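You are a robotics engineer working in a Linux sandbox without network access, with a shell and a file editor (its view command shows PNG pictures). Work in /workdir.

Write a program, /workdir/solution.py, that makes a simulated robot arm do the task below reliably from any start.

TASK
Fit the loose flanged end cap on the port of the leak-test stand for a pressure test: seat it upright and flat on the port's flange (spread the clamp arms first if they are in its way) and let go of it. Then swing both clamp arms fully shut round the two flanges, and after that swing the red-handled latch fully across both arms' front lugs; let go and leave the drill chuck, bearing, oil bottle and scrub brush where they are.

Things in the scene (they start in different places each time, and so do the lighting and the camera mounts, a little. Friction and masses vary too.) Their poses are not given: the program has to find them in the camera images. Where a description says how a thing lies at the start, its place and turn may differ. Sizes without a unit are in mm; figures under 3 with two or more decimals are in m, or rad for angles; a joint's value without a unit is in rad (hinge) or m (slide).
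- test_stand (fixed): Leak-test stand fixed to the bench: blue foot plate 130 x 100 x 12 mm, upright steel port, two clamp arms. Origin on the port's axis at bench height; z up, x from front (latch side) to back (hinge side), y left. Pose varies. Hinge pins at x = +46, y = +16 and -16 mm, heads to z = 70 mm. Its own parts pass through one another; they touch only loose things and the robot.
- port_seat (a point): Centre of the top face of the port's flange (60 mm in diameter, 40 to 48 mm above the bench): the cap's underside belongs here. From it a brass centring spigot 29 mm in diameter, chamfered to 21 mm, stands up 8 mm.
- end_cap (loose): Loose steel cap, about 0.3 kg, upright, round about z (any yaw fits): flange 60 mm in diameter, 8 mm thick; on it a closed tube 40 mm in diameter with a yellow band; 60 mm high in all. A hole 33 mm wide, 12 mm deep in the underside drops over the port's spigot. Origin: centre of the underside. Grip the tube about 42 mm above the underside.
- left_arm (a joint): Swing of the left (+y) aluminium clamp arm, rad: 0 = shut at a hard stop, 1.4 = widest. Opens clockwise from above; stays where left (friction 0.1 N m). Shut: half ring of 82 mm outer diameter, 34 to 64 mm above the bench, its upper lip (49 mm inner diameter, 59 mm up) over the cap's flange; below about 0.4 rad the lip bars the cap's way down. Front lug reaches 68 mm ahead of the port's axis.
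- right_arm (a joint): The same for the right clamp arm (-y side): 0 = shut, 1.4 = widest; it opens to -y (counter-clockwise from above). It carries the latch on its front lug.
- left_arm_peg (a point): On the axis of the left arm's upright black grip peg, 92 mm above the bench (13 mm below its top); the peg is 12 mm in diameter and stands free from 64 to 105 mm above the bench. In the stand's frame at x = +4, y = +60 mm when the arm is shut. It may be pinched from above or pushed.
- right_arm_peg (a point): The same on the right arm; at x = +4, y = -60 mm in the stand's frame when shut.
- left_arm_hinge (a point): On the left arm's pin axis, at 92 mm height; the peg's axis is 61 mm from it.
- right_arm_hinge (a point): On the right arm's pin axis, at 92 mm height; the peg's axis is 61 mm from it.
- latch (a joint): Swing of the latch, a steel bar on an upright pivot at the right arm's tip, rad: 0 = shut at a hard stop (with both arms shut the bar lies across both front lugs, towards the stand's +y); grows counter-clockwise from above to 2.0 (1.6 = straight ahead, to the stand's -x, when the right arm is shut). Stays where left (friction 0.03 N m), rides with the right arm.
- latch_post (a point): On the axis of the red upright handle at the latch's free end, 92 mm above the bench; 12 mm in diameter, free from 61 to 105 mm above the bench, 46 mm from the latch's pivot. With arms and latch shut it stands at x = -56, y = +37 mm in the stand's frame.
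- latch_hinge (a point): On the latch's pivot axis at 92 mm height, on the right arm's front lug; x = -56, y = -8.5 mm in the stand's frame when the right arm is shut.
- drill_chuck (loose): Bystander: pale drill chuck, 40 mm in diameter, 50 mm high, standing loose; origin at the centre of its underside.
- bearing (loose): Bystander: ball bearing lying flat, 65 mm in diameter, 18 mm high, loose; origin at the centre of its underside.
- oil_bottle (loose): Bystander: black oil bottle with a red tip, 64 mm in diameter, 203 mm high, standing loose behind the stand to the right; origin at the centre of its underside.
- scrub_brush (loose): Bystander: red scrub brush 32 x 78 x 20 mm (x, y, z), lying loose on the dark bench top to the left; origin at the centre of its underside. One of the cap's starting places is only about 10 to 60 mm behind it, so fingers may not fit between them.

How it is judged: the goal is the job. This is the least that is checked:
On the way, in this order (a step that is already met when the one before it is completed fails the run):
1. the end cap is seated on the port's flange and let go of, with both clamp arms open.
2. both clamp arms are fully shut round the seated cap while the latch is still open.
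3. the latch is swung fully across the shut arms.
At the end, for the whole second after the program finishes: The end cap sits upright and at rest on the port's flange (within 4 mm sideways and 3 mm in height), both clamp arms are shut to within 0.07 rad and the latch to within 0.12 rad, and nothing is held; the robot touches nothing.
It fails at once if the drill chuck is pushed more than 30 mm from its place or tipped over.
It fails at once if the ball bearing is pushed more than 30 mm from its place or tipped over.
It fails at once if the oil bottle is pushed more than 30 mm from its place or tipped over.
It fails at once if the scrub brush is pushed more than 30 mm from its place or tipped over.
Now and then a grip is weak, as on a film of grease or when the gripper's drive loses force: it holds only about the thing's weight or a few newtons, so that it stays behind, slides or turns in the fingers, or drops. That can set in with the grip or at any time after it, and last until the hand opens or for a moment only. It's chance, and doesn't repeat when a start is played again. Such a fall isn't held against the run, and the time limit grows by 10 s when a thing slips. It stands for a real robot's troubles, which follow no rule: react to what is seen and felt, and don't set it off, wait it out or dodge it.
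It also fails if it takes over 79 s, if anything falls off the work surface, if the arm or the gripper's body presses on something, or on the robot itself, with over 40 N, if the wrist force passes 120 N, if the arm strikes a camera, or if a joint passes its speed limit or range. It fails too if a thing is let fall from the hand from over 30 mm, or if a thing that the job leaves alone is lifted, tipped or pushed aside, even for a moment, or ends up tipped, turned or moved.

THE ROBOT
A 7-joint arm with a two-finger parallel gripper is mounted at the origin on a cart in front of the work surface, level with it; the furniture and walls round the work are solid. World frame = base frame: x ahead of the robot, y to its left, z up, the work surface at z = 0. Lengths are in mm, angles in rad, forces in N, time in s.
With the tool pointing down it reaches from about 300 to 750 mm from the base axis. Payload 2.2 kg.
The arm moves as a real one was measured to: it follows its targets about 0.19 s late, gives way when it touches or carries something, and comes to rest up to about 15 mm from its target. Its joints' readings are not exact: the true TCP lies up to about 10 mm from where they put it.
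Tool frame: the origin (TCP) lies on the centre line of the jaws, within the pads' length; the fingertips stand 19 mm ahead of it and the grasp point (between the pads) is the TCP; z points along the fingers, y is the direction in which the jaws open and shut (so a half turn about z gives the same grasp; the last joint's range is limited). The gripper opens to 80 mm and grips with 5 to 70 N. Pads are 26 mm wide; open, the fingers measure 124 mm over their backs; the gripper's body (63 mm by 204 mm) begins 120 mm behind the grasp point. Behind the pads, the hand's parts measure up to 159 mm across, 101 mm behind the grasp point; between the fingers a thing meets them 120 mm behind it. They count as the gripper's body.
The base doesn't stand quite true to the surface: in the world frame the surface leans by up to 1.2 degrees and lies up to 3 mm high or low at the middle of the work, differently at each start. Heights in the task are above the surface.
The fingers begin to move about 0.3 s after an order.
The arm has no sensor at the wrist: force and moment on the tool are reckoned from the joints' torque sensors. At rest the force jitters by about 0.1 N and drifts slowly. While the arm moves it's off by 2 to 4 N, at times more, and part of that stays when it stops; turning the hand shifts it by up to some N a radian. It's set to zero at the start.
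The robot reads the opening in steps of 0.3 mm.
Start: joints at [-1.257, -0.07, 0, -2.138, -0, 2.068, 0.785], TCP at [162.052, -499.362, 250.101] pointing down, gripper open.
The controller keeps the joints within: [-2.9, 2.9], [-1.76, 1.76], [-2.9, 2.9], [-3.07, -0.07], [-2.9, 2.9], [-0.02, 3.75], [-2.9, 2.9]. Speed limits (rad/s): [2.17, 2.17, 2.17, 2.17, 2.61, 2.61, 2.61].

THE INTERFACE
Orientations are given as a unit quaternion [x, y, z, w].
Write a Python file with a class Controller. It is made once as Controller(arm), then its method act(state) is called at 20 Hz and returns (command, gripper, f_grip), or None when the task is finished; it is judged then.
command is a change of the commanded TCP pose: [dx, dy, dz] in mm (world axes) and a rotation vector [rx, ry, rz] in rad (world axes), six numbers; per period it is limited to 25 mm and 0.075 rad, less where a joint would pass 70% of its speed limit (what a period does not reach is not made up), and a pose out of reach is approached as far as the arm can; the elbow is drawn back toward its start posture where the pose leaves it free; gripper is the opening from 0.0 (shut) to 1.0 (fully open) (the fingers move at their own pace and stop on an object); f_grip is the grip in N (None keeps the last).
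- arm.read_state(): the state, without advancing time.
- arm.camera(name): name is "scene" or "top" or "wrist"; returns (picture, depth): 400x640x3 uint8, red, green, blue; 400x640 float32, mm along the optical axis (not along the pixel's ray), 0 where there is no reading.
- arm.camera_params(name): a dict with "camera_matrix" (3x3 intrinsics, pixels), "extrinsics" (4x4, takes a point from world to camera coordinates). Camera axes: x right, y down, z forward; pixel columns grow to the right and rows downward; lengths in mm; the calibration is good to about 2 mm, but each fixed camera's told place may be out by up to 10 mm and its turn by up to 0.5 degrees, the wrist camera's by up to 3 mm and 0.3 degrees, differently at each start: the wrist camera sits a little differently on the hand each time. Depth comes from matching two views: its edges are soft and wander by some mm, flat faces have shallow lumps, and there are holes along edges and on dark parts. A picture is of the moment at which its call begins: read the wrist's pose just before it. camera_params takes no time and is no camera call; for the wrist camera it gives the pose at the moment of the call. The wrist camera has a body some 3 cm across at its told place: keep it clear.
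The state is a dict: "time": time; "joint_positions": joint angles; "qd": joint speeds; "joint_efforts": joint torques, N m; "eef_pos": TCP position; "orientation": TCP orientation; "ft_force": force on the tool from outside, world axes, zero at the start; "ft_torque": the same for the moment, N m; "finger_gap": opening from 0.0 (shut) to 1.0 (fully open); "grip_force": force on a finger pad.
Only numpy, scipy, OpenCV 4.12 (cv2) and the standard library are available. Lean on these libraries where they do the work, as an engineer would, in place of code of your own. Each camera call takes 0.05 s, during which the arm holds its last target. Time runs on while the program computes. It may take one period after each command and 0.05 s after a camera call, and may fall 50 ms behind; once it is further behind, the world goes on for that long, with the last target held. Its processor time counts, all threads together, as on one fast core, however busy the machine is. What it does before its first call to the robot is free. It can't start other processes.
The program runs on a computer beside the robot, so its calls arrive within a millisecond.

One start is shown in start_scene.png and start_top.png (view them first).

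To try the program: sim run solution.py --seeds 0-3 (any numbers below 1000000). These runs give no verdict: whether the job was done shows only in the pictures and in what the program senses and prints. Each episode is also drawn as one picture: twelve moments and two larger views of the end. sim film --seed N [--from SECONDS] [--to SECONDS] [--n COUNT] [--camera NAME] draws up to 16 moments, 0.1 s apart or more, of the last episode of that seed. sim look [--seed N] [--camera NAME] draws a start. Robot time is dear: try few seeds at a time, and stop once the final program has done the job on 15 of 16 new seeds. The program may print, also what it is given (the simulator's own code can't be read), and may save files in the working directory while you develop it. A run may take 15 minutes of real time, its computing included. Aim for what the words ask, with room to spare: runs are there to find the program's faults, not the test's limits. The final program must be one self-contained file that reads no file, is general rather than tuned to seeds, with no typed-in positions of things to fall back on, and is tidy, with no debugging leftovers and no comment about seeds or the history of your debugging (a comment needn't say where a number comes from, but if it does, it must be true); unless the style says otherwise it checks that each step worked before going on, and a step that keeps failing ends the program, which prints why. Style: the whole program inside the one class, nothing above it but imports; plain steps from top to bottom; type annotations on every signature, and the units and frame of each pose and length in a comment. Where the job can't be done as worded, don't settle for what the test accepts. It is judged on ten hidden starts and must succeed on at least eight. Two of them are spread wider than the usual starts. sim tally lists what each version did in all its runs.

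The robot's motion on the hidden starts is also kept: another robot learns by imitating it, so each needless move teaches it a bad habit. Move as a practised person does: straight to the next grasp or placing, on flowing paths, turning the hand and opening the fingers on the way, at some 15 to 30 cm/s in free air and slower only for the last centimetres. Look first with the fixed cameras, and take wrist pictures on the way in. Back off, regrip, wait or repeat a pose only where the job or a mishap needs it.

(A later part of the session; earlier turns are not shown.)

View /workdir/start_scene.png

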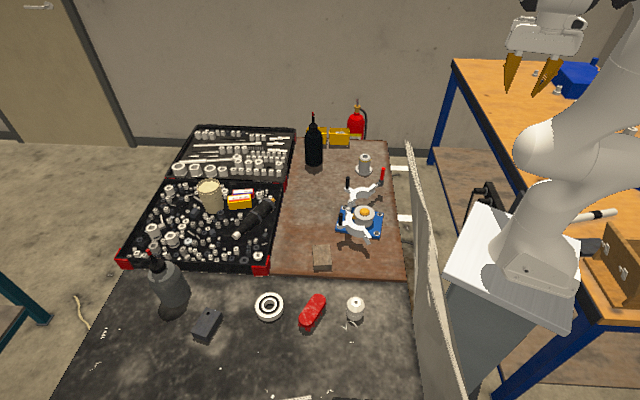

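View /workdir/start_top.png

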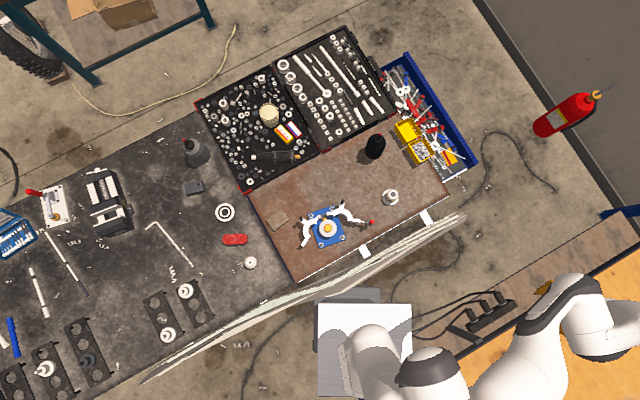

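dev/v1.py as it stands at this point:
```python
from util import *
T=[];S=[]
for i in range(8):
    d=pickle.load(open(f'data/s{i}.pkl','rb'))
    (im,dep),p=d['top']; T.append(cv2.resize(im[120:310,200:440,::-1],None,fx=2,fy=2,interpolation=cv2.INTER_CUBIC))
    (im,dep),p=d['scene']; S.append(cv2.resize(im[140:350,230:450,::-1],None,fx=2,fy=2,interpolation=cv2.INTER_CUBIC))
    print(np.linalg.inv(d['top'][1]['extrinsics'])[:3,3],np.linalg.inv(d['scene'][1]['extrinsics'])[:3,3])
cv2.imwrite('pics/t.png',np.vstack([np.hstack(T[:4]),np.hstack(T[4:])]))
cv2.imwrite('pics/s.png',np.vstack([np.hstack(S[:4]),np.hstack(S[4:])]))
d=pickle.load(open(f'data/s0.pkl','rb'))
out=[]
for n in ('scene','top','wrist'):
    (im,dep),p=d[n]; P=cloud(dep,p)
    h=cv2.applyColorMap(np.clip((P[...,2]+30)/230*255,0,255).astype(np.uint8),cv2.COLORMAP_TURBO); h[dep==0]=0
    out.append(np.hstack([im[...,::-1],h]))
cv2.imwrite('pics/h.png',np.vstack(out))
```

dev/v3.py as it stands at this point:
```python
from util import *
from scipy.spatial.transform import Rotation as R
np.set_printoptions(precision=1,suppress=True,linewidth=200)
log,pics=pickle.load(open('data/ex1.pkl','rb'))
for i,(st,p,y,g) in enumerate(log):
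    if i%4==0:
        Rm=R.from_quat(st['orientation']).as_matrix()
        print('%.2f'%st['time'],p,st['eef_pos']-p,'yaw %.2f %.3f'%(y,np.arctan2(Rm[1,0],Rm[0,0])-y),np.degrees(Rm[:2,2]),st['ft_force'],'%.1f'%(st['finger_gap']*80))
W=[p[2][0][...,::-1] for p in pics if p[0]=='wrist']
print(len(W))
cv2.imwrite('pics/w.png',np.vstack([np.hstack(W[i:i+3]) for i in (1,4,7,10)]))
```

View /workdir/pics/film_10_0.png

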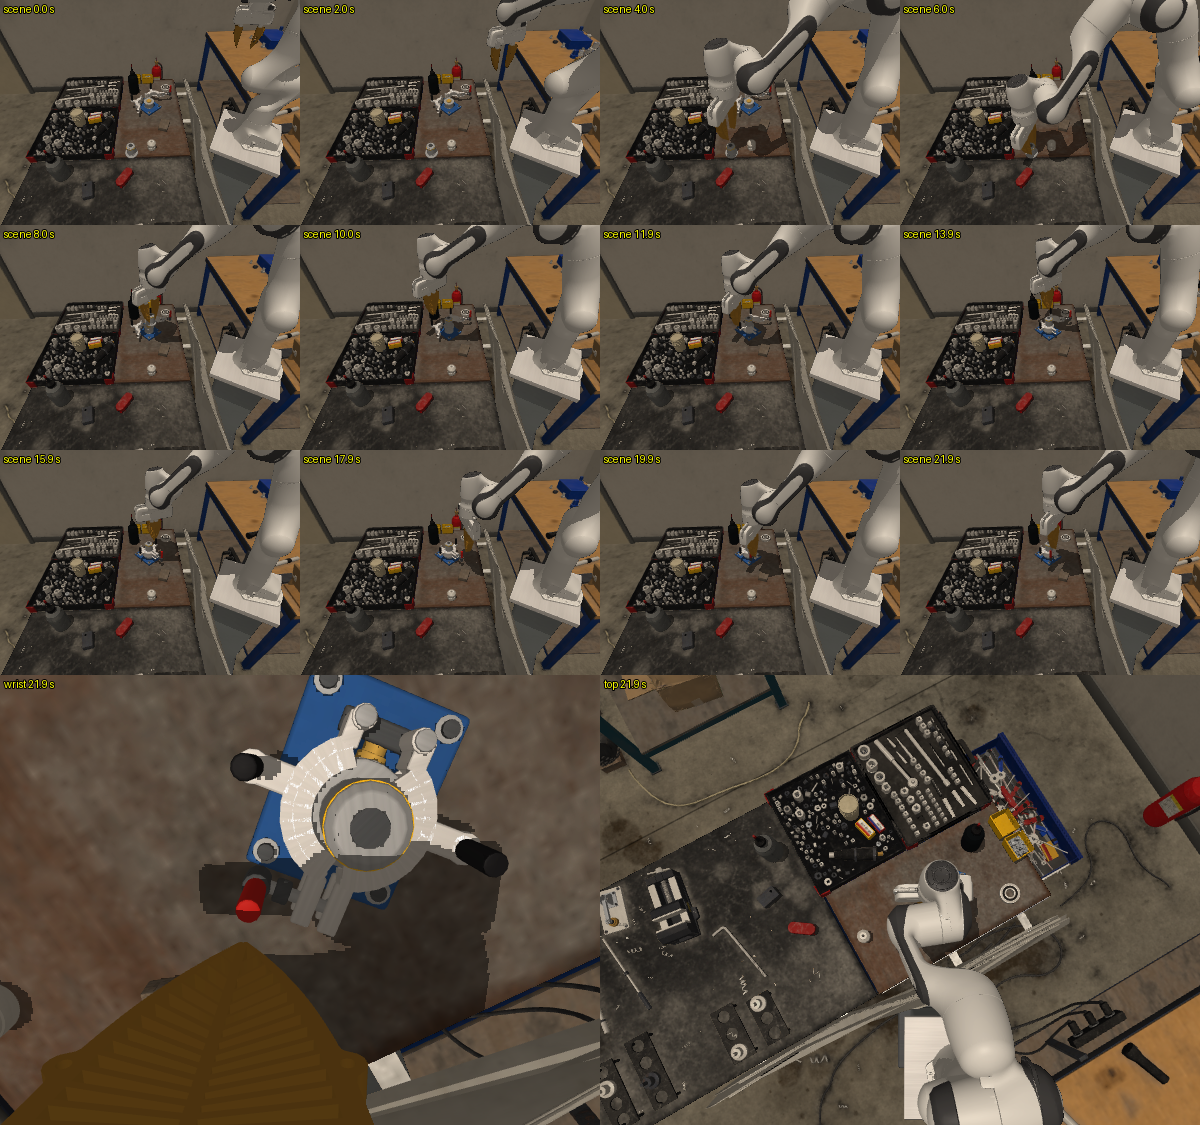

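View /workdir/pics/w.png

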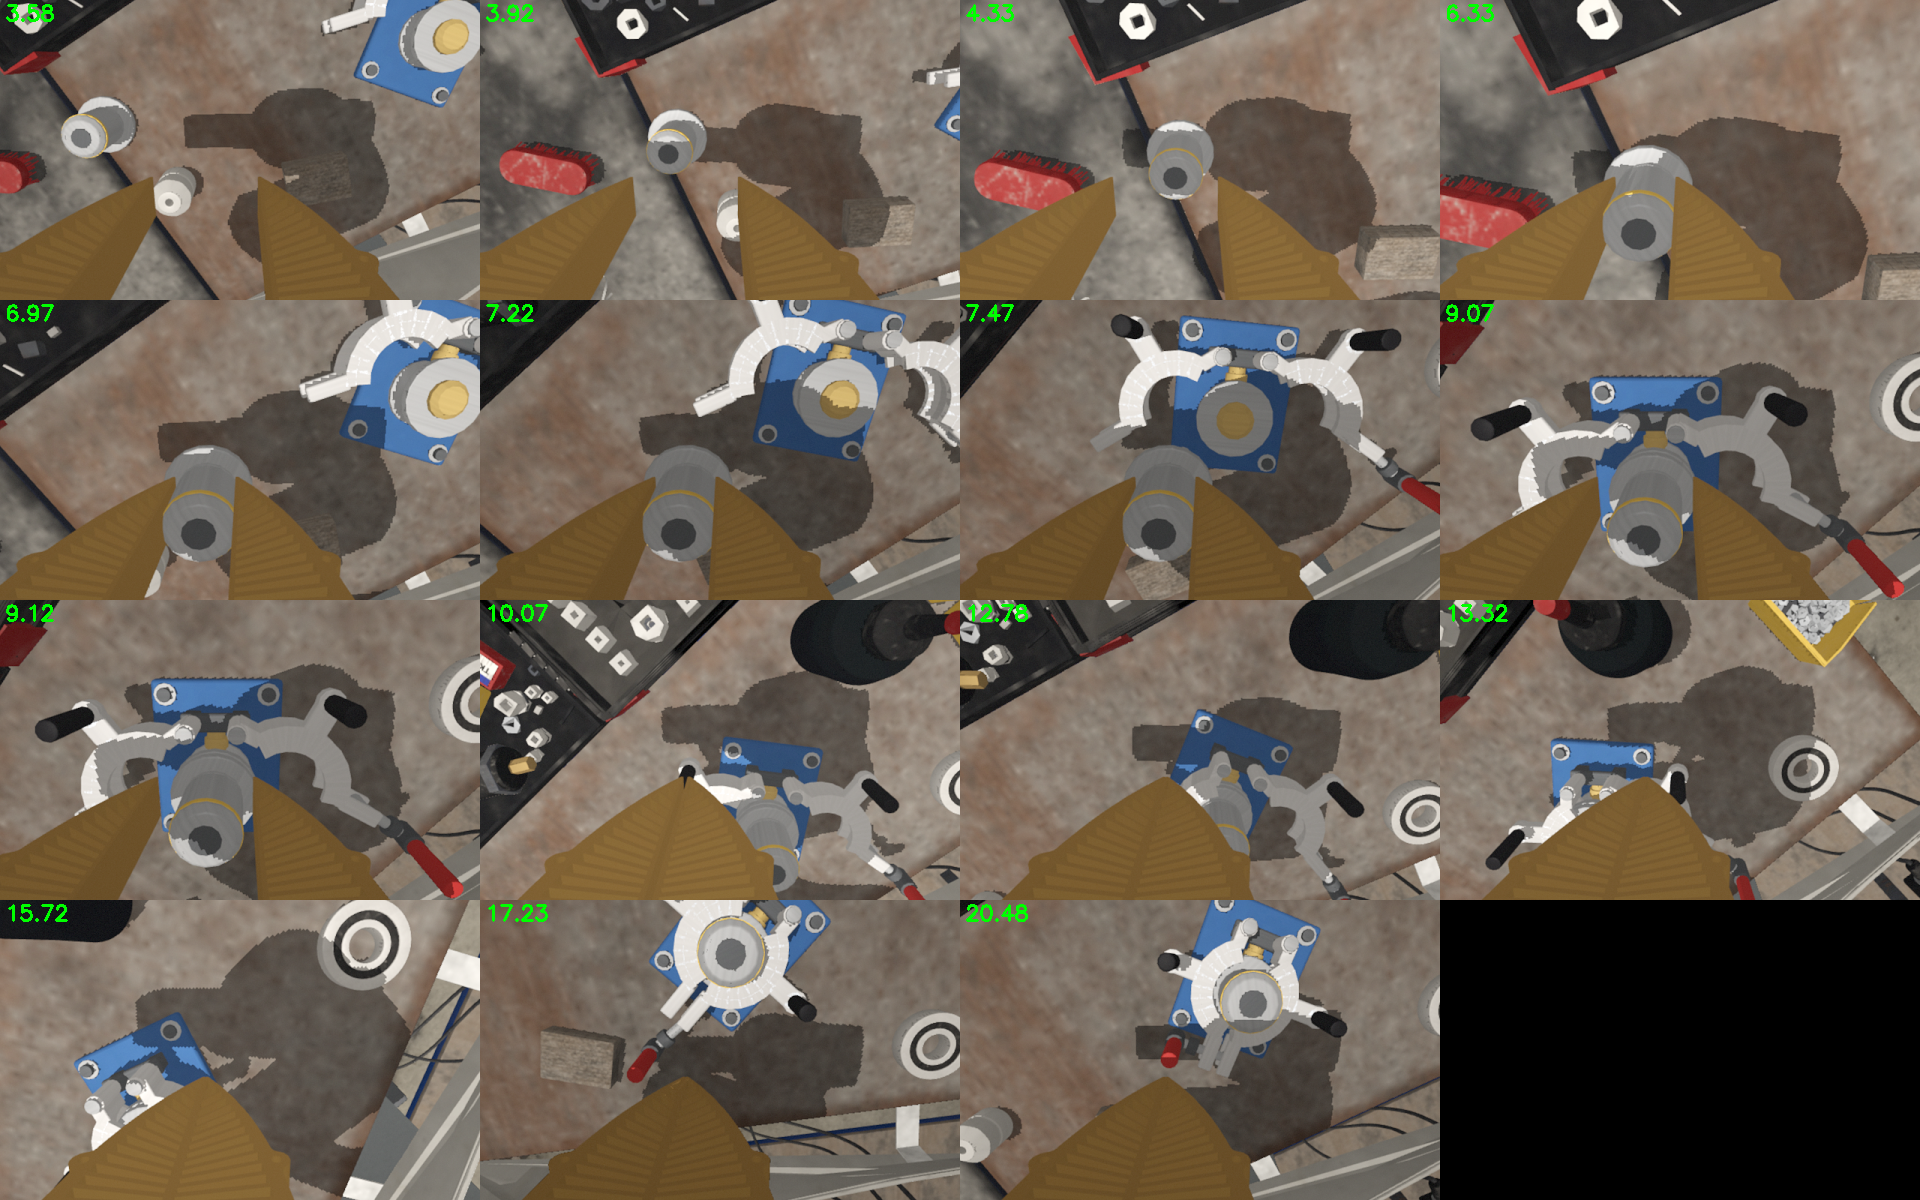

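```bash
cd /workdir; cat > dev/kin.py <<'E'
import numpy as np,pickle,cv2
from scipy.spatial.transform import Rotation as R
DH=[(0,333,0),(0,0,-np.pi/2),(0,316,np.pi/2),(82.5,0,np.pi/2),(-82.5,384,-np.pi/2),(0,0,np.pi/2),(88,0,np.pi/2)]
def frames(q):
    T=np.eye(4);out=[]
    for (a,d,al),t in zip(DH,q):
        c,s,ca,sa=np.cos(t),np.sin(t),np.cos(al),np.sin(al)
        T=T@np.array([[c,-s,0,a],[s*ca,c*ca,-sa,-sa*d],[s*sa,c*sa,ca,ca*d],[0,0,0,1]]);out.append(T)
    return out
def jac(q,p):
    return np.array([np.r_[np.cross(T[:3,2],p-T[:3,3]),T[:3,2]] for T in frames(q)]).T
def rot(p): return R.from_rotvec([p[4],p[5],0])*R.from_euler('xz',[np.pi,p[3]])
def load(f):
    d=pickle.load(open(f,'rb'));rows=[]
    for l in d[0]:
        st=l[0]
        if len(d)==2: p=l[1];Rr=rot([0,0,0,l[2],0,0]);tc=st['time']
        else: p=l[1][1:4]+l[2][:3];Rr=R.from_rotvec(l[2][3:])*rot(l[1][1:]);tc=l[1][0]
        J=jac(st['joint_positions'],st['eef_pos'])
        e=np.r_[p-st['eef_pos'],(Rr*R.from_quat(st['orientation']).inv()).as_rotvec()]
        rows.append((st['time'],tc,st['joint_positions'],st['qd'],np.linalg.pinv(J)@e,st['joint_efforts'],J,e,st['ft_force']))
    return [np.array(x) for x in zip(*rows)]
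def plot(t,rows,name,W=1800,H=220):
    I=np.full((H*len(rows),W,3),255,np.uint8)
    for k,(lab,ys) in enumerate(rows):
        m=max(abs(np.array(ys)).max(),1e-9);cv2.line(I,(0,k*H+H//2),(W,k*H+H//2),(180,180,180));cv2.putText(I,'%s +-%.3g'%(lab,m),(5,k*H+15),0,.5,(0,0,0))
        for s in range(int(t[0])+1,int(t[-1])+1): x=int((s-t[0])/(t[-1]-t[0])*W);cv2.line(I,(x,k*H),(x,k*H+H),(230,230,230));cv2.putText(I,str(s),(x,k*H+H-3),0,.35,(0,0,0))
        for y,c in zip(ys,((255,0,0),(0,0,255),(0,160,0),(0,0,0))):
            cv2.polylines(I,[np.c_[(t-t[0])/(t[-1]-t[0])*W,k*H+H/2-y/m*H*.48].astype(np.int32)],False,c,1,cv2.LINE_AA)
    cv2.imwrite(name,I)
E
cat > dev/id1.py <<'E'
from kin import *
np.set_printoptions(precision=4,suppress=True,linewidth=200)
st=pickle.load(open('data/s0.pkl','rb'))['st'];T=frames(st['joint_positions'])[-1];print(np.linalg.inv(T)@np.r_[st['eef_pos'],1])
t,tc,q,qd,dq,tau,J,e,F=load('data/run_a_548_36.pkl')
u=q+dq;rows=[]
for j in range(7):
    ud=np.interp(t-.24,tc,u[:,j]);rows.append(('j%d err(delayed) blue, qd*.05 red'%(j+1),[ud-q[:,j],qd[:,j]*.05]))
plot(t,rows,'pics/h.png')
D=[load('data/ex1.pkl'),(t,tc,q,qd,dq,tau,J,e,F)]
for j in range(7):
  for d in (0.02,.05,.08,.11,.14):
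    A=[];b=[]
    for t,tc,q,qd,dq,tau,J,e,F in D:
        u=q+dq;acc=np.gradient(qd,t,axis=0);m=abs(qd[:,j])>.02
        others=[1,3] if j in (1,3,5) else [0,2]
        A.append(np.c_[qd[:,j],np.sign(qd[:,j]),np.ones(len(t)),acc[:,j],acc[:,[o for o in others if o!=j][0]]][m]);b.append((np.interp(t-d,tc,u[:,j])-q[:,j])[m])
    A=np.vstack(A);b=np.hstack(b);c=np.linalg.lstsq(A,b,rcond=None)[0];print(j+1,d,c,np.std(A@c-b).round(4),len(b))
E
python3 dev/id1.py
```

View /workdir/pics/h.png

```text
[ -0.   -0.  293.3   1. ]
1 0.02 [ 0.1644  0.0026 -0.007   0.0156  0.0194] 0.0109 574
1 0.05 [ 0.1346  0.0029 -0.0072  0.0142  0.0172] 0.0108 574
1 0.08 [ 0.1051  0.0032 -0.0075  0.0126  0.0156] 0.0109 574
1 0.11 [ 0.0758  0.0034 -0.0077  0.011   0.0143] 0.0111 574
1 0.14 [ 0.0467  0.0037 -0.008   0.0093  0.0137] 0.0112 574
2 0.02 [ 0.2764  0.015  -0.0103  0.0268  0.0001] 0.0151 439
2 0.05 [ 0.2518  0.0147 -0.0105  0.0214 -0.0013] 0.0137 439
2 0.08 [ 0.2258  0.0144 -0.0106  0.0164 -0.0024] 0.0127 439
2 0.11 [ 0.1993  0.014  -0.0106  0.0115 -0.0035] 0.012 439
2 0.14 [ 0.1719  0.0136 -0.0107  0.0071 -0.0044] 0.0115 439
3 0.02 [ 0.1989  0.0007  0.0128 -0.0048 -0.0053] 0.0139 556
3 0.05 [ 0.1668  0.0008  0.0128 -0.0084 -0.0057] 0.0138 556
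3 0.08 [ 0.1343  0.0009  0.0129 -0.0117 -0.0062] 0.0137 556
3 0.11 [ 0.1015  0.0011  0.0129 -0.0147 -0.0066] 0.0136 556
3 0.14 [ 0.0681  0.0012  0.0129 -0.0172 -0.0065] 0.0134 556
4 0.02 [ 0.273   0.0188 -0.0084  0.0169  0.0082] 0.0157 426
4 0.05 [ 0.2502  0.0179 -0.0085  0.0115  0.0065] 0.015 426
4 0.08 [ 0.2247  0.0172 -0.0086  0.0066  0.0047] 0.0146 426
4 0.11 [ 0.1985  0.0164 -0.0086  0.002   0.003 ] 0.0143 426
4 0.14 [ 0.171   0.0158 -0.0085 -0.0021  0.0012] 0.0141 426
5 0.02 [ 0.2203  0.0197  0.0022 -0.0183  0.0014] 0.0099 228
5 0.05 [ 0.186   0.02    0.0021 -0.023   0.0016] 0.0103 228
5 0.08 [ 0.1499  0.0203  0.0021 -0.0268  0.0018] 0.0105 228
5 0.11 [ 0.1135  0.0206  0.0021 -0.0301  0.002 ] 0.0107 228
5 0.14 [ 0.0766  0.0209  0.0021 -0.0328  0.0024] 0.0108 228
6 0.02 [ 0.199   0.0169 -0.      0.0199 -0.0084] 0.0126 353
6 0.05 [ 0.1809  0.0162 -0.0002  0.0165 -0.007 ] 0.0115 353
6 0.08 [ 0.1597  0.0155 -0.0003  0.0133 -0.0058] 0.0105 353
6 0.11 [ 0.1376  0.0149 -0.0004  0.0101 -0.0047] 0.0099 353
6 0.14 [ 0.1136  0.0144 -0.0005  0.0072 -0.0037] 0.0094 353
7 0.02 [ 0.2213  0.016  -0.002   0.0175 -0.0051] 0.0121 523
7 0.05 [ 0.1942  0.0152 -0.0021  0.0116 -0.0038] 0.0114 523
7 0.08 [ 0.1656  0.0146 -0.0022  0.0068 -0.0027] 0.0111 523
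7 0.11 [ 0.1367  0.0142 -0.0022  0.0023 -0.0017] 0.011 523
7 0.14 [ 0.1071  0.0139 -0.0023 -0.0013 -0.0008] 0.011 523
```

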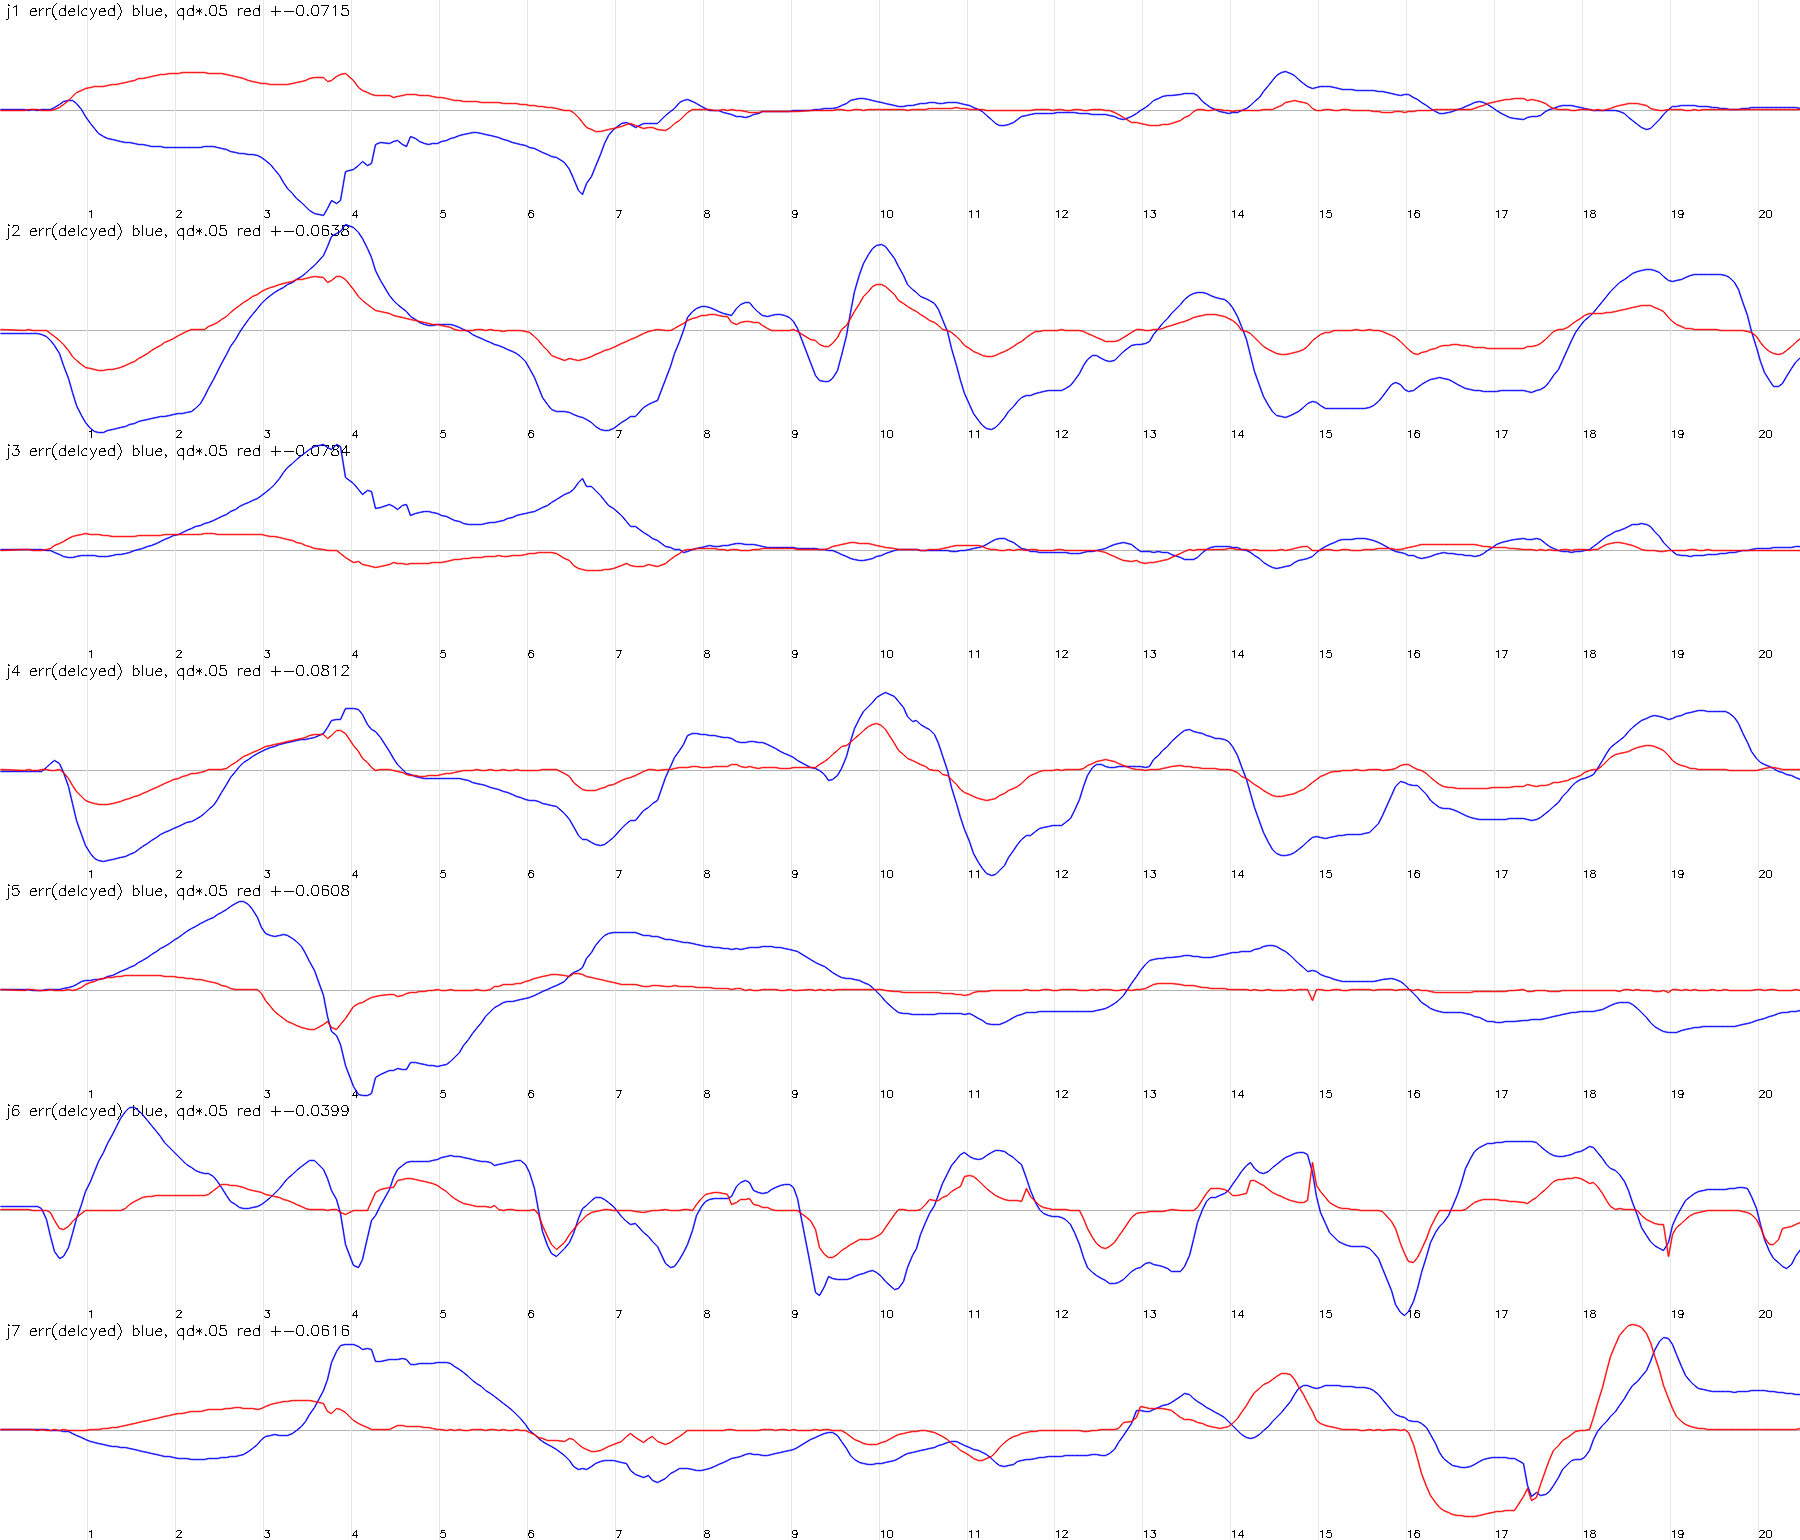

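```bash
cd /workdir; cat > dev/model.py <<'E'
from kin import *
LINK=[(4.97,(.0039,.0021,-.0476),(.7034,.7066,.0091)),(.647,(-.0031,-.0287,.0035),(.008,.0281,.026)),(3.229,(.0275,.0393,-.0665),(.0372,.0362,.0108)),(3.588,(-.0532,.1044,.0275),(.0259,.0196,.0283)),(1.226,(-.012,.0411,-.0384),(.0355,.0295,.0086)),(1.667,(.0601,-.0141,-.0105),(.002,.0044,.0054)),(1.6,(.005,0,.11),(.018,.016,.007))]
Q0=np.array([-1.257,-.07,0,-2.138,0,2.068,.785])
def geo(q):
    Fr=frames(q);Z=np.array([T[:3,2] for T in Fr]);O=np.array([T[:3,3] for T in Fr])/1e3;M=np.zeros((7,7))
    for i,(m,c,I) in enumerate(LINK):
        Rm=Fr[i][:3,:3];Jv=np.cross(Z,O[i]+Rm@c-O).T;Jw=Z.T.copy();Jv[:,i+1:]=0;Jw[:,i+1:]=0
        M+=m*Jv.T@Jv+Jw.T@Rm@np.diag(I)@Rm.T@Jw
    return M,np.vstack([np.cross(Z,O[6]-O).T,Z.T]),Z[6]
def fk(q):
    T=frames(q)[-1];return T[:3,3]+293.3*T[:3,2],R.from_matrix(T[:3,:3])*R.from_euler('z',-np.pi/4)
def ik(u,p,Rr,k=.05):
    for it in range(3):
        x,r=fk(u);J=jac(u,x);Ji=np.linalg.pinv(J*np.r_[[1e-3]*3,1,1,1][:,None])
        u=u+Ji@np.r_[(p-x)/1e3,(Rr*r.inv()).as_rotvec()]
        if it==0:u=u+(np.eye(7)-Ji@(J*np.r_[[1e-3]*3,1,1,1][:,None]))@(k*(Q0-u))
    return u
def skew(v): return np.array([[0,-v[2],v[1]],[v[2],0,-v[0]],[-v[1],v[0],0]])
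def mats(P,M,J7,z):
    # P: batch x params
    J=np.repeat(J7[None],len(P),0);J[:,:3]-=P[:,26,None,None]*(skew(z)@J7[3:])
    Kx=np.repeat(P[:,21:23],3,1);Dx=np.repeat(P[:,23:25],3,1);E=np.eye(7)
    return M+P[:,27,None,None]*E,P[:,:7,None]*E+J.transpose(0,2,1)@(Kx[:,:,None]*J),P[:,7:14,None]*E+J.transpose(0,2,1)@(Dx[:,:,None]*J)
def step(q,v,u,M,K,D,f,dt,ext=0):
    rhs=(M@v[...,None])[...,0]+dt*((K@(u-q)[...,None])[...,0]+ext);A=M+dt*D;w=v
    for _ in range(2): w=np.linalg.solve(A+dt*(f/np.sqrt(w*w+.006**2))[...,None]*np.eye(7),rhs[...,None])[...,0]
    return q+dt*w,w
P0=np.r_[40,30,50,25,35,25,10, 4,6,5,5,3,2,1, .6,1,.6,1,.6,.4,.4, 400,15,37,2, .08,.107,.1]
E
cat > dev/id2.py <<'E'
from model import *
from scipy.optimize import least_squares
import sys
np.set_printoptions(precision=3,suppress=True,linewidth=200)
def prep(f,tmax):
    d=pickle.load(open(f,'rb'));L=[l for l in d[0] if l[0]['time']<tmax];best=None
    Q=np.array([l[0]['joint_positions'] for l in L]);t=np.array([l[0]['time'] for l in L])
    for k in (0,.02,.05,.1,.2,.5):
        u=Q[0].copy();U=[];tc=[]
        for l in L:
            if len(d)==2: p=l[1];Rr=rot([0,0,0,l[2],0,0]);c=l[0]['time']
            else: p=l[1][1:4]+l[2][:3];Rr=R.from_rotvec(l[2][3:])*rot(l[1][1:]);c=l[1][0]
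            u=ik(u,p,Rr,k);U.append(u);tc.append(c)
        U=np.array(U);e=np.std(np.interp(t-.2,tc,U[:,2])-Q[:,2]);print(k,e)
        if best is None or e<best[0]:best=(e,U)
    tc=np.array(tc)
    if len(d)==2: tc=np.r_[t[1:],t[-1]+.05]-.05
    return t,tc,best[1],Q,[geo(q) for q in Q],np.array([jac(l[0]['joint_positions'],l[0]['eef_pos']) for l in L])
DATA=[prep('data/ex1.pkl',34),prep('data/run_a_548_36.pkl',5.6)]
def simul(P,D):
    t,tc,U,Q,G,J=D;q=np.repeat(Q[:1],len(P),0);v=q*0;out=[q];dt=.0125
    tt=np.arange(0,t[-1]+.1,dt);UU=np.array([[np.interp(tt-p[25],tc,U[:,j]) for j in range(7)] for p in P]).transpose(2,0,1);n=0
    for i in range(len(t)-1):
        M,K,Dm=mats(P,*G[i])
        while tt[n]<t[i+1]-1e-3: n+=1;q,v=step(q,v,UU[n],M,K,Dm,P[:,14:21],dt)
        out.append(q)
    return np.array(out)
def res(X):
    P=P0*np.exp(X);r=[]
    for D in DATA:
        e=np.einsum('tij,tbj->bti',D[5],simul(P,D)-D[3][:,None])*np.r_[1,1,1,150,150,150];r.append(e.reshape(len(P),-1))
    return np.hstack(r+[X*5])
def jf(x):
    r=res(x+np.vstack([0*x,np.eye(len(x))*.02]));return ((r[1:]-r[0])/.02).T
x=P0*0;print('init',np.std(res(x[None])))
s=least_squares(lambda x:res(x[None])[0],x,jf,max_nfev=14);P=P0*np.exp(s.x);print(P[:7],P[7:14],P[14:21],P[21:],np.std(s.fun[:-28].reshape(-1,6),0),sep='\n');np.save('data/P.npy',P)
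E
time OPENBLAS_NUM_THREADS=1 python3 dev/id2.py
```

```text
0 0.23788498977413056
0.02 0.2051303430871108
0.05 0.20639722302017816
0.1 0.2068922170786306
0.2 0.20715733117527996
0.5 0.20734502525997103
0 0.1895829364279191
0.02 0.1465185818077124
0.05 0.12122113856894358
0.1 0.1074798025781064
0.2 0.10031848361611533
0.5 0.09567187846602637
init 10.492510196377712
[  243.827    15.386   804.826   113.898   219.968 18704.219    40.588]
[ 51.706   0.06  148.035  38.903  66.771  46.525   9.034]
[  0.815   3.405   2.403   0.095   5.857 451.636   0.856]
[ 7.581 58.641  0.022 17.729  0.001  0.064  1.22 ]
[ 7.006  5.902 14.32   4.124  3.816  2.352]

real	0m11.961s
user	0m11.687s
sys	0m0.122s
```

```bash
cd /workdir; cat > dev/id3.py <<'E'
from model import *
np.set_printoptions(precision=3,suppress=True,linewidth=200)
L=pickle.load(open('data/ex1.pkl','rb'))[0]
u=L[0][0]['joint_positions'].copy();u0=u.copy()
for i,l in enumerate(L):
    st=l[0];u=ik(u,l[1],rot([0,0,0,l[2],0,0]),.05)
    if i%20==0:
        x,r=fk(st['joint_positions']);print(round(st['time'],1),x-st['eef_pos'],(r*R.from_quat(st['orientation']).inv()).magnitude().round(3),st['joint_positions'],u)
E
python3 dev/id3.py
```

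```text
Traceback (most recent call last):
  File "/workdir/dev/id3.py", line 8, in <module>
    x,r=fk(st['joint_positions']);print(round(st['time'],1),x-st['eef_pos'],(r*R.from_quat(st['orientation']).inv()).magnitude().round(3),st['joint_positions'],u)
                                                                            ^^^^^^^^^^^^^^^^^^^^^^^^^^^^^^^^^^^^^^^^^^^^^^^^^^^^^^^^^^
AttributeError: 'float' object has no attribute 'round'
```

```bash
cd /workdir; sed -i 's/\.magnitude()\.round(3)/.as_rotvec()/' dev/id3.py; python3 dev/id3.py
```

```text
0.0 [-0. -0. -0.] [ 0. -0.  0.] [-1.257 -0.068  0.    -2.138 -0.     2.068  0.785] [-1.257 -0.07   0.    -2.14   0.     2.07   0.785]
1.0 [-0. -0. -0.] [ 0. -0.  0.] [-1.215 -0.121  0.048 -2.209 -0.     2.068  0.782] [-1.165 -0.237  0.084 -2.33   0.023  2.093  0.743]
2.0 [-0. -0.  0.] [ 0. -0.  0.] [-0.803 -0.372  0.296 -2.46   0.109  2.076  0.758] [-0.779 -0.375  0.404 -2.457  0.168  2.104  0.73 ]
3.2 [-0. -0. -0.] [ 0. -0.  0.] [-0.432 -0.125  0.438 -2.237  0.069  2.117  0.805] [-0.617 -0.068  0.656 -2.172  0.049  2.117  0.82 ]
4.2 [ 0. -0. -0.] [ 0. -0.  0.] [-0.287 -0.048  0.344 -2.167  0.033  2.117  0.818] [-0.605 -0.042  0.665 -2.148  0.031  2.115  0.829]
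5.4 [-0. -0. -0.] [ 0. -0.  0.] [-0.185 -0.027  0.245 -2.17   0.024  2.134  0.825] [-0.599  0.029  0.668 -2.211 -0.023  2.233  0.868]
6.4 [ 0. -0. -0.] [ 0. -0.  0.] [-0.112  0.078  0.175 -2.234  0.002  2.293  0.84 ] [-0.581  0.089  0.652 -2.243 -0.073  2.312  0.904]
7.5 [ 0. -0.  0.] [ 0. -0.  0.] [-0.064  0.078  0.127 -2.234  0.002  2.294  0.84 ] [-0.576  0.088  0.647 -2.243 -0.072  2.312  0.903]
8.4 [ 0. -0. -0.] [ 0. -0.  0.] [-0.031  0.078  0.093 -2.234  0.002  2.294  0.84 ] [-0.575  0.088  0.645 -2.243 -0.072  2.312  0.903]
9.6 [-0. -0. -0.] [ 0. -0.  0.] [-0.008  0.078  0.074 -2.234  0.002  2.294  0.802] [-0.586  0.089  0.657 -2.243 -0.074  2.312  0.67 ]
10.6 [ 0. -0. -0.] [ 0. -0.  0.] [-0.007  0.078  0.074 -2.234  0.002  2.295 -0.21 ] [-0.64   0.093  0.711 -2.243 -0.082  2.312 -0.282]
11.6 [ 0. -0.  0.] [ 0. -0.  0.] [-0.003  0.078  0.069 -2.234  0.002  2.295 -0.33 ] [-0.641  0.093  0.712 -2.243 -0.083  2.312 -0.289]
12.7 [ 0. -0.  0.] [ 0. -0.  0.] [ 0.013  0.078  0.048 -2.234  0.002  2.295 -0.237] [-0.624  0.092  0.695 -2.243 -0.08   2.312 -0.002]
13.7 [ 0. -0. -0.] [ 0. -0.  0.] [ 0.054  0.078  0.008 -2.234  0.002  2.295  0.84 ] [-0.556  0.087  0.627 -2.243 -0.069  2.312  1.247]
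14.7 [ 0. -0. -0.] [0. 0. 0.] [ 0.081  0.078 -0.018 -2.234  0.002  2.295  1.909] [-0.516  0.085  0.587 -2.243 -0.064  2.313  2.07 ]
15.7 [ 0. -0.  0.] [0. 0. 0.] [ 0.081  0.078 -0.019 -2.234  0.002  2.295  2.034] [-0.517  0.085  0.587 -2.243 -0.064  2.313  2.097]
16.8 [ 0. -0. -0.] [0. 0. 0.] [ 0.083  0.078 -0.003 -2.234  0.002  2.295  1.959] [-0.501  0.096  0.627 -2.233 -0.076  2.31   1.815]
17.8 [ 0. -0. -0.] [ 0. -0.  0.] [ 0.147  0.096  0.095 -2.209  0.001  2.295  1.112] [-0.452  0.149  0.713 -2.185 -0.13   2.294  1.127]
18.8 [ 0. -0. -0.] [ 0. -0.  0.] [ 0.163  0.101  0.086 -2.203  0.001  2.295  1.055] [-0.439  0.147  0.699 -2.186 -0.127  2.295  1.124]
19.8 [ 0. -0. -0.] [ 0. -0.  0.] [ 0.277  0.101  0.123 -2.192 -0.002  2.295  1.032] [-0.291  0.176  0.815 -2.138 -0.165  2.252  1.101]
20.8 [ 0. -0.  0.] [-0. -0.  0.] [ 0.465  0.167  0.198 -2.068 -0.028  2.241  0.986] [-0.13   0.258  0.826 -2.036 -0.234  2.2    1.104]
21.9 [ 0. -0. -0.] [-0. -0.  0.] [ 0.518  0.168  0.142 -2.066 -0.028  2.24   0.979] [-0.11   0.264  0.805 -2.042 -0.237  2.214  1.106]
22.9 [ 0. -0. -0.] [0. 0. 0.] [ 0.558  0.272  0.1   -2.08  -0.028  2.332  0.979] [-0.046  0.355  0.731 -2.078 -0.323  2.321  1.162]
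24.0 [ 0. -0. -0.] [0. 0. 0.] [ 0.584  0.272  0.074 -2.08  -0.028  2.334  0.977] [-0.036  0.359  0.718 -2.069 -0.321  2.319  1.157]
25.0 [ 0. -0.  0.] [0. 0. 0.] [ 0.6    0.272  0.058 -2.08  -0.028  2.335  0.973] [-0.025  0.363  0.712 -2.062 -0.322  2.316  1.161]
26.0 [ 0. -0. -0.] [0. 0. 0.] [ 0.612  0.272  0.046 -2.078 -0.028  2.336  0.973] [-0.027  0.357  0.714 -2.061 -0.315  2.311  1.157]
27.0 [ 0. -0.  0.] [0. 0. 0.] [ 0.622  0.272  0.038 -2.078 -0.028  2.336  0.973] [-0.03   0.35   0.719 -2.071 -0.312  2.315  1.158]
28.0 [ 0. -0. -0.] [0. 0. 0.] [ 0.625  0.272  0.032 -2.078 -0.028  2.336  0.972] [-0.035  0.351  0.719 -2.079 -0.316  2.323  1.157]
29.0 [ 0. -0.  0.] [0. 0. 0.] [ 0.632  0.271  0.026 -2.078 -0.023  2.336  0.978] [-0.015  0.31   0.726 -2.061 -0.27   2.278  1.281]
30.0 [ 0. -0. -0.] [-0.  0.  0.] [ 0.802  0.127  0.017 -1.849 -0.017  1.984  2.014] [ 0.111  0.182  0.786 -1.768 -0.135  1.895  2.289]
31.0 [ 0. -0. -0.] [-0.  0.  0.] [ 0.825  0.125  0.017 -1.779 -0.017  1.909  2.218] [ 0.096  0.187  0.81  -1.755 -0.142  1.882  2.325]
32.1 [ 0. -0.  0.] [-0.  0.  0.] [ 0.826  0.125  0.017 -1.779 -0.017  1.909  2.106] [ 0.063  0.193  0.846 -1.755 -0.152  1.88   1.978]
33.1 [ 0. -0. -0.] [-0.  0.  0.] [ 0.802  0.125  0.045 -1.779 -0.017  1.909  0.962] [-0.021  0.215  0.944 -1.754 -0.182  1.876  0.851]
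34.1 [ 0. -0.  0.] [-0.  0.  0.] [ 0.798  0.125  0.05  -1.779 -0.017  1.909  0.655] [-0.014  0.213  0.936 -1.754 -0.179  1.877  0.751]
```

```bash
cd /workdir; sed -i 's/@(k\*(Q0-u))/@(k*(Q0-u)*np.eye(7)[2])/; s/k=.05)/k=.035)/' dev/model.py; sed -i 's/for k in (0,.02,.05,.1,.2,.5)/for k in (.025,.03,.035,.04,.05)/; s/max_nfev=14/max_nfev=25/' dev/id2.py; time OPENBLAS_NUM_THREADS=1 python3 dev/id2.py
```

```text
0.025 0.02537183884591239
0.03 0.01465624438277777
0.035 0.008775254375860634
0.04 0.01161903208404877
0.05 0.024162593972594064
0.025 0.060672888387044425
0.03 0.04039037120471033
0.035 0.02343333825928448
0.04 0.014725073873411581
0.05 0.03310323835359652
init 3.6241820681614336
[31.109 35.281 51.279 12.365 13.046 21.375  8.359]
[6.157 8.862 3.616 2.745 1.026 1.508 0.993]
[0.893 0.905 0.632 1.123 0.473 0.742 0.32 ]
[366.41    5.57   41.499   1.041   0.104   0.078   0.055]
[1.228 1.399 0.95  0.888 0.817 0.657]

real	0m13.328s
user	0m13.114s
sys	0m0.111s
```

```bash
cd /workdir; cat > dev/tune.py <<'E'
from model import *
import sys
from multiprocessing import Pool
np.set_printoptions(precision=2,suppress=True,linewidth=200)
L=pickle.load(open('data/run_a_548_36.pkl','rb'))[0];H=np.array([l[1] for l in L]);PF=np.load('data/P.npy')
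T=np.arange(0,20.5,.05);REF=np.array([np.interp(T,H[:,0],c) for c in H.T[1:]]).T
S=np.r_[[1e-3]*3,1,1,1]
def run(a):
    c,seed=a;rng=np.random.default_rng(seed);P=PF.copy()
    if seed: P[14:21]*=np.exp(rng.normal(0,.25,7));P[:14]*=np.exp(rng.normal(0,.1,14));P[25]*=rng.uniform(.8,1.2)
    P=P[None];q=Q0[None].copy();v=q*0;u=Q0.copy();U=[u];I=np.zeros(6);E=[];ep=np.zeros(6);X=[]
    at=lambda t:np.array([np.interp(t,T,r) for r in REF.T])
    for i,t in enumerate(T):
        x,r=fk(q[0]);due=at(t-c['lag']);e=np.r_[due[:3]-x,(rot(due)*r.inv()).as_rotvec()];E.append(e);X.append(x)
        I=np.clip(I+.05*np.r_[c['ki']*np.clip(e[:3],-8,8),c['kir']*e[3:]],-np.repeat([20,.05],3),np.repeat([20,.05],3))
        tr=I+np.r_[c['kp']*e[:3],c['kpr']*e[3:]]+c['kd']*np.r_[(e-ep)[:3]/.05,0,0,0];ep=e
        tgt=at(t-c['back'])
        if c['ff']:
            V=(at(t-c['back']+.05)-at(t-c['back']-.05))/.1 if c['back']>=.05 else (at(t)-at(t-.05))/.05
            A=(at(t-c['back']+.05)-2*tgt+at(t-c['back']-.05))/.0025
            V=np.r_[V[:3],0,0,V[3]]*S;J=jac(q[0],x)*S[:,None];qd=np.linalg.pinv(J)@V
            M,K,D=mats(PF[None],*geo(q[0]))
            ff=J@np.linalg.solve(K[0],D[0]@qd+c['ff']*PF[14:21]*np.tanh(qd/c['eps'])+c['m']*M[0]@np.linalg.pinv(J)@(np.r_[A[:3],0,0,A[3]]*S))/S;tr=tr+ff
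        u=ik(u,tgt[:3]+tr[:3],R.from_rotvec(tr[3:])*rot(tgt));U.append(u)
        M,K,D=mats(P,*geo(q[0]));J=jac(q[0],x)*S[:,None];ext=J[2]*-3*(6<t<8.7)*c.get('load',1)
        for k in range(1,5):
            s=i+1+(k*.0125-P[0,25])/.05;s=min(max(s,0),i+1);i0=int(s);uu=U[i0]+(U[min(i0+1,i+1)]-U[i0])*(s-i0)
            q,v=step(q,v,uu[None],M,K,D,P[:,14:21],.0125,ext)
    E=np.array(E);n=np.linalg.norm(E[:,:3],axis=1);sp=np.linalg.norm(np.gradient(np.array(X),.05,axis=0),axis=1);slow=sp<110
    return np.sqrt(np.mean(n**2)),n.max(),np.sqrt(np.mean(n[slow]**2)),np.percentile(n[slow],95),np.degrees(np.sqrt(np.mean(E[:,3:5]**2))),np.sqrt(np.mean(np.diff(X,3,axis=0)**2))/.05**3/1e3
B=dict(lag=.24,ki=2.5,kir=1.2,kp=0,kpr=0,kd=0,back=0,ff=0,eps=.02,m=0)
C=eval(sys.argv[1])
with Pool(4) as p:
    for c in C: print(c,np.mean(p.map(run,[({**B,**c},s) for s in range(4)]),0),flush=True)
E
export OPENBLAS_NUM_THREADS=1; python3 dev/tune.py "[{},dict(kp=1),dict(kp=1.5,kd=.1,ki=3),dict(kp=2,kd=.2,ki=4,lag=.28)]+[dict(ff=1,back=.05,lag=lag,ki=ki,kp=kp,m=m,kd=kd,kpr=.5) for lag in (.15,.175) for m in (0,1) for ki,kp,kd in ((1,0,0),(2,.7,0),(3,1.2,.08))]"
```

```text
{} [ 7.96 18.46  7.88 15.57  0.89  1.38]
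{'kp': 1} [ 5.17 13.22  4.54  8.53  0.91  2.18]
{'kp': 1.5, 'kd': 0.1, 'ki': 3} [ 188.11  387.77    5.66   11.21   17.9  2761.19]
{'kp': 2, 'kd': 0.2, 'ki': 4, 'lag': 0.28} [  788.    1596.87     2.71     5.      71.57 11559.72]
{'ff': 1, 'back': 0.05, 'lag': 0.15, 'ki': 1, 'kp': 0, 'm': 0, 'kd': 0, 'kpr': 0.5} [ 5.8  14.8   4.92  8.06  0.26  2.  ]
{'ff': 1, 'back': 0.05, 'lag': 0.15, 'ki': 2, 'kp': 0.7, 'm': 0, 'kd': 0, 'kpr': 0.5} [ 4.6  11.24  3.84  7.23  0.27  2.51]
{'ff': 1, 'back': 0.05, 'lag': 0.15, 'ki': 3, 'kp': 1.2, 'm': 0, 'kd': 0.08, 'kpr': 0.5} [ 4.39 11.28  3.46  6.95  0.3   5.21]
{'ff': 1, 'back': 0.05, 'lag': 0.15, 'ki': 1, 'kp': 0, 'm': 1, 'kd': 0, 'kpr': 0.5} [ 4.19 10.32  3.32  5.89  0.24  1.92]
{'ff': 1, 'back': 0.05, 'lag': 0.15, 'ki': 2, 'kp': 0.7, 'm': 1, 'kd': 0, 'kpr': 0.5} [2.7  8.02 2.14 3.88 0.25 1.94]
{'ff': 1, 'back': 0.05, 'lag': 0.15, 'ki': 3, 'kp': 1.2, 'm': 1, 'kd': 0.08, 'kpr': 0.5} [2.45 7.04 1.95 3.84 0.26 2.92]
{'ff': 1, 'back': 0.05, 'lag': 0.175, 'ki': 1, 'kp': 0, 'm': 0, 'kd': 0, 'kpr': 0.5} [ 6.48 14.63  5.8   9.08  0.26  2.01]
{'ff': 1, 'back': 0.05, 'lag': 0.175, 'ki': 2, 'kp': 0.7, 'm': 0, 'kd': 0, 'kpr': 0.5} [ 4.38 11.1   3.77  7.03  0.26  2.33]
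{'ff': 1, 'back': 0.05, 'lag': 0.175, 'ki': 3, 'kp': 1.2, 'm': 0, 'kd': 0.08, 'kpr': 0.5} [ 3.97 10.83  3.18  6.06  0.28  4.38]
{'ff': 1, 'back': 0.05, 'lag': 0.175, 'ki': 1, 'kp': 0, 'm': 1, 'kd': 0, 'kpr': 0.5} [ 5.85 12.23  5.04  9.16  0.24  1.93]
{'ff': 1, 'back': 0.05, 'lag': 0.175, 'ki': 2, 'kp': 0.7, 'm': 1, 'kd': 0, 'kpr': 0.5} [ 3.6  10.42  3.07  5.43  0.25  1.99]
{'ff': 1, 'back': 0.05, 'lag': 0.175, 'ki': 3, 'kp': 1.2, 'm': 1, 'kd': 0.08, 'kpr': 0.5} [3.06 8.65 2.57 4.83 0.26 3.1 ]
```

```bash
cd /workdir; export OPENBLAS_NUM_THREADS=1; cat > dev/id4.py <<'E'
from model import *
from scipy.optimize import nnls
np.set_printoptions(precision=2,suppress=True,linewidth=200)
L=pickle.load(open('data/run_a_548_36.pkl','rb'))[0];A=[];b=[]
for l in L[::10]:
    M,J7,z=geo(l[0]['joint_positions']);M=M+.055*np.eye(7);J=J7.copy();J[:3]-=.078*skew(z)@J7[3:]
    A.append(np.array([np.diag(np.eye(7)[j]).ravel() for j in range(7)]+[(J[:3].T@J[:3]).ravel(),(J[3:].T@J[3:]).ravel()]).T);b.append(M.ravel())
x,r=nnls(np.vstack(A),np.hstack(b));print(x);print(M,'\n',(A[-1]@x).reshape(7,7))
E
python3 dev/id4.py; python3 dev/tune.py "[{**dict(ff=1,back=.05,lag=.155,ki=2,kp=.7,m=1,kd=0,kpr=.5,load=0),**d} for d in ({},dict(load=1),dict(eps=.01),dict(eps=.04),dict(ff=.8),dict(ff=1.2),dict(kp=1.1),dict(kp=1.1,ki=3),dict(kp=1.1,ki=1),dict(kp=1.1,kd=.04),dict(kp=1.5,kd=.06,ki=3),dict(lag=.14),dict(m=.7),dict(kpr=0),dict(kpr=0,kir=.5))]"
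```

```text
[0.22 0.71 0.09 0.   0.08 0.05 0.06 4.51 0.  ]
[[ 1.26 -0.02  1.17 -0.01 -0.04  0.   -0.01]
 [-0.02  1.81 -0.02 -0.85 -0.01 -0.14  0.  ]
 [ 1.17 -0.02  1.23 -0.01 -0.04  0.   -0.01]
 [-0.01 -0.85 -0.01  1.13  0.02  0.19 -0.  ]
 [-0.04 -0.01 -0.04  0.02  0.08  0.    0.  ]
 [ 0.   -0.14  0.    0.19  0.    0.12 -0.  ]
 [-0.01  0.   -0.01 -0.    0.   -0.    0.06]] 
 [[ 1.34 -0.    1.12  0.   -0.02  0.    0.  ]
 [-0.    1.83 -0.   -0.91  0.   -0.19  0.  ]
 [ 1.12 -0.    1.21 -0.   -0.02  0.    0.  ]
 [ 0.   -0.91 -0.    1.17  0.    0.27  0.  ]
 [-0.02  0.   -0.02  0.    0.08  0.   -0.  ]
 [ 0.   -0.19  0.    0.27  0.    0.12  0.  ]
 [ 0.    0.    0.    0.   -0.    0.    0.06]]
{'ff': 1, 'back': 0.05, 'lag': 0.155, 'ki': 2, 'kp': 0.7, 'm': 1, 'kd': 0, 'kpr': 0.5, 'load': 0} [2.54 7.   2.07 3.83 0.23 1.93]
{'ff': 1, 'back': 0.05, 'lag': 0.155, 'ki': 2, 'kp': 0.7, 'm': 1, 'kd': 0, 'kpr': 0.5, 'load': 1} [2.8  8.23 2.26 4.06 0.25 1.94]
{'ff': 1, 'back': 0.05, 'lag': 0.155, 'ki': 2, 'kp': 0.7, 'm': 1, 'kd': 0, 'kpr': 0.5, 'load': 0, 'eps': 0.01} [2.59 6.93 2.18 4.   0.22 1.94]
{'ff': 1, 'back': 0.05, 'lag': 0.155, 'ki': 2, 'kp': 0.7, 'm': 1, 'kd': 0, 'kpr': 0.5, 'load': 0, 'eps': 0.04} [2.57 7.1  2.05 3.82 0.28 1.97]
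{'ff': 0.8, 'back': 0.05, 'lag': 0.155, 'ki': 2, 'kp': 0.7, 'm': 1, 'kd': 0, 'kpr': 0.5, 'load': 0} [2.48 7.13 2.03 4.05 0.3  1.95]
{'ff': 1.2, 'back': 0.05, 'lag': 0.155, 'ki': 2, 'kp': 0.7, 'm': 1, 'kd': 0, 'kpr': 0.5, 'load': 0} [3.   7.22 2.58 4.77 0.23 2.12]
{'ff': 1, 'back': 0.05, 'lag': 0.155, 'ki': 2, 'kp': 1.1, 'm': 1, 'kd': 0, 'kpr': 0.5, 'load': 0} [2.36 6.7  1.93 3.62 0.24 2.08]
{'ff': 1, 'back': 0.05, 'lag': 0.155, 'ki': 3, 'kp': 1.1, 'm': 1, 'kd': 0, 'kpr': 0.5, 'load': 0} [2.46 7.09 2.02 3.89 0.24 2.15]
{'ff': 1, 'back': 0.05, 'lag': 0.155, 'ki': 1, 'kp': 1.1, 'm': 1, 'kd': 0, 'kpr': 0.5, 'load': 0} [2.37 6.37 1.92 3.36 0.23 2.04]
{'ff': 1, 'back': 0.05, 'lag': 0.155, 'ki': 2, 'kp': 1.1, 'm': 1, 'kd': 0.04, 'kpr': 0.5, 'load': 0} [2.18 5.99 1.77 3.21 0.24 2.16]
{'ff': 1, 'back': 0.05, 'lag': 0.155, 'ki': 3, 'kp': 1.5, 'm': 1, 'kd': 0.06, 'kpr': 0.5, 'load': 0} [ 3.92 10.97  3.45  6.97  0.28  4.83]
{'ff': 1, 'back': 0.05, 'lag': 0.14, 'ki': 2, 'kp': 0.7, 'm': 1, 'kd': 0, 'kpr': 0.5, 'load': 0} [2.39 6.48 1.89 3.46 0.23 1.95]
{'ff': 1, 'back': 0.05, 'lag': 0.155, 'ki': 2, 'kp': 0.7, 'm': 0.7, 'kd': 0, 'kpr': 0.5, 'load': 0} [2.69 6.36 2.23 4.13 0.23 1.89]
{'ff': 1, 'back': 0.05, 'lag': 0.155, 'ki': 2, 'kp': 0.7, 'm': 1, 'kd': 0, 'kpr': 0, 'load': 0} [2.58 7.44 2.1  3.91 0.32 1.89]
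{'ff': 1, 'back': 0.05, 'lag': 0.155, 'ki': 2, 'kp': 0.7, 'm': 1, 'kd': 0, 'kpr': 0, 'load': 0, 'kir': 0.5} [2.59 7.31 2.09 3.89 0.31 1.88]
```

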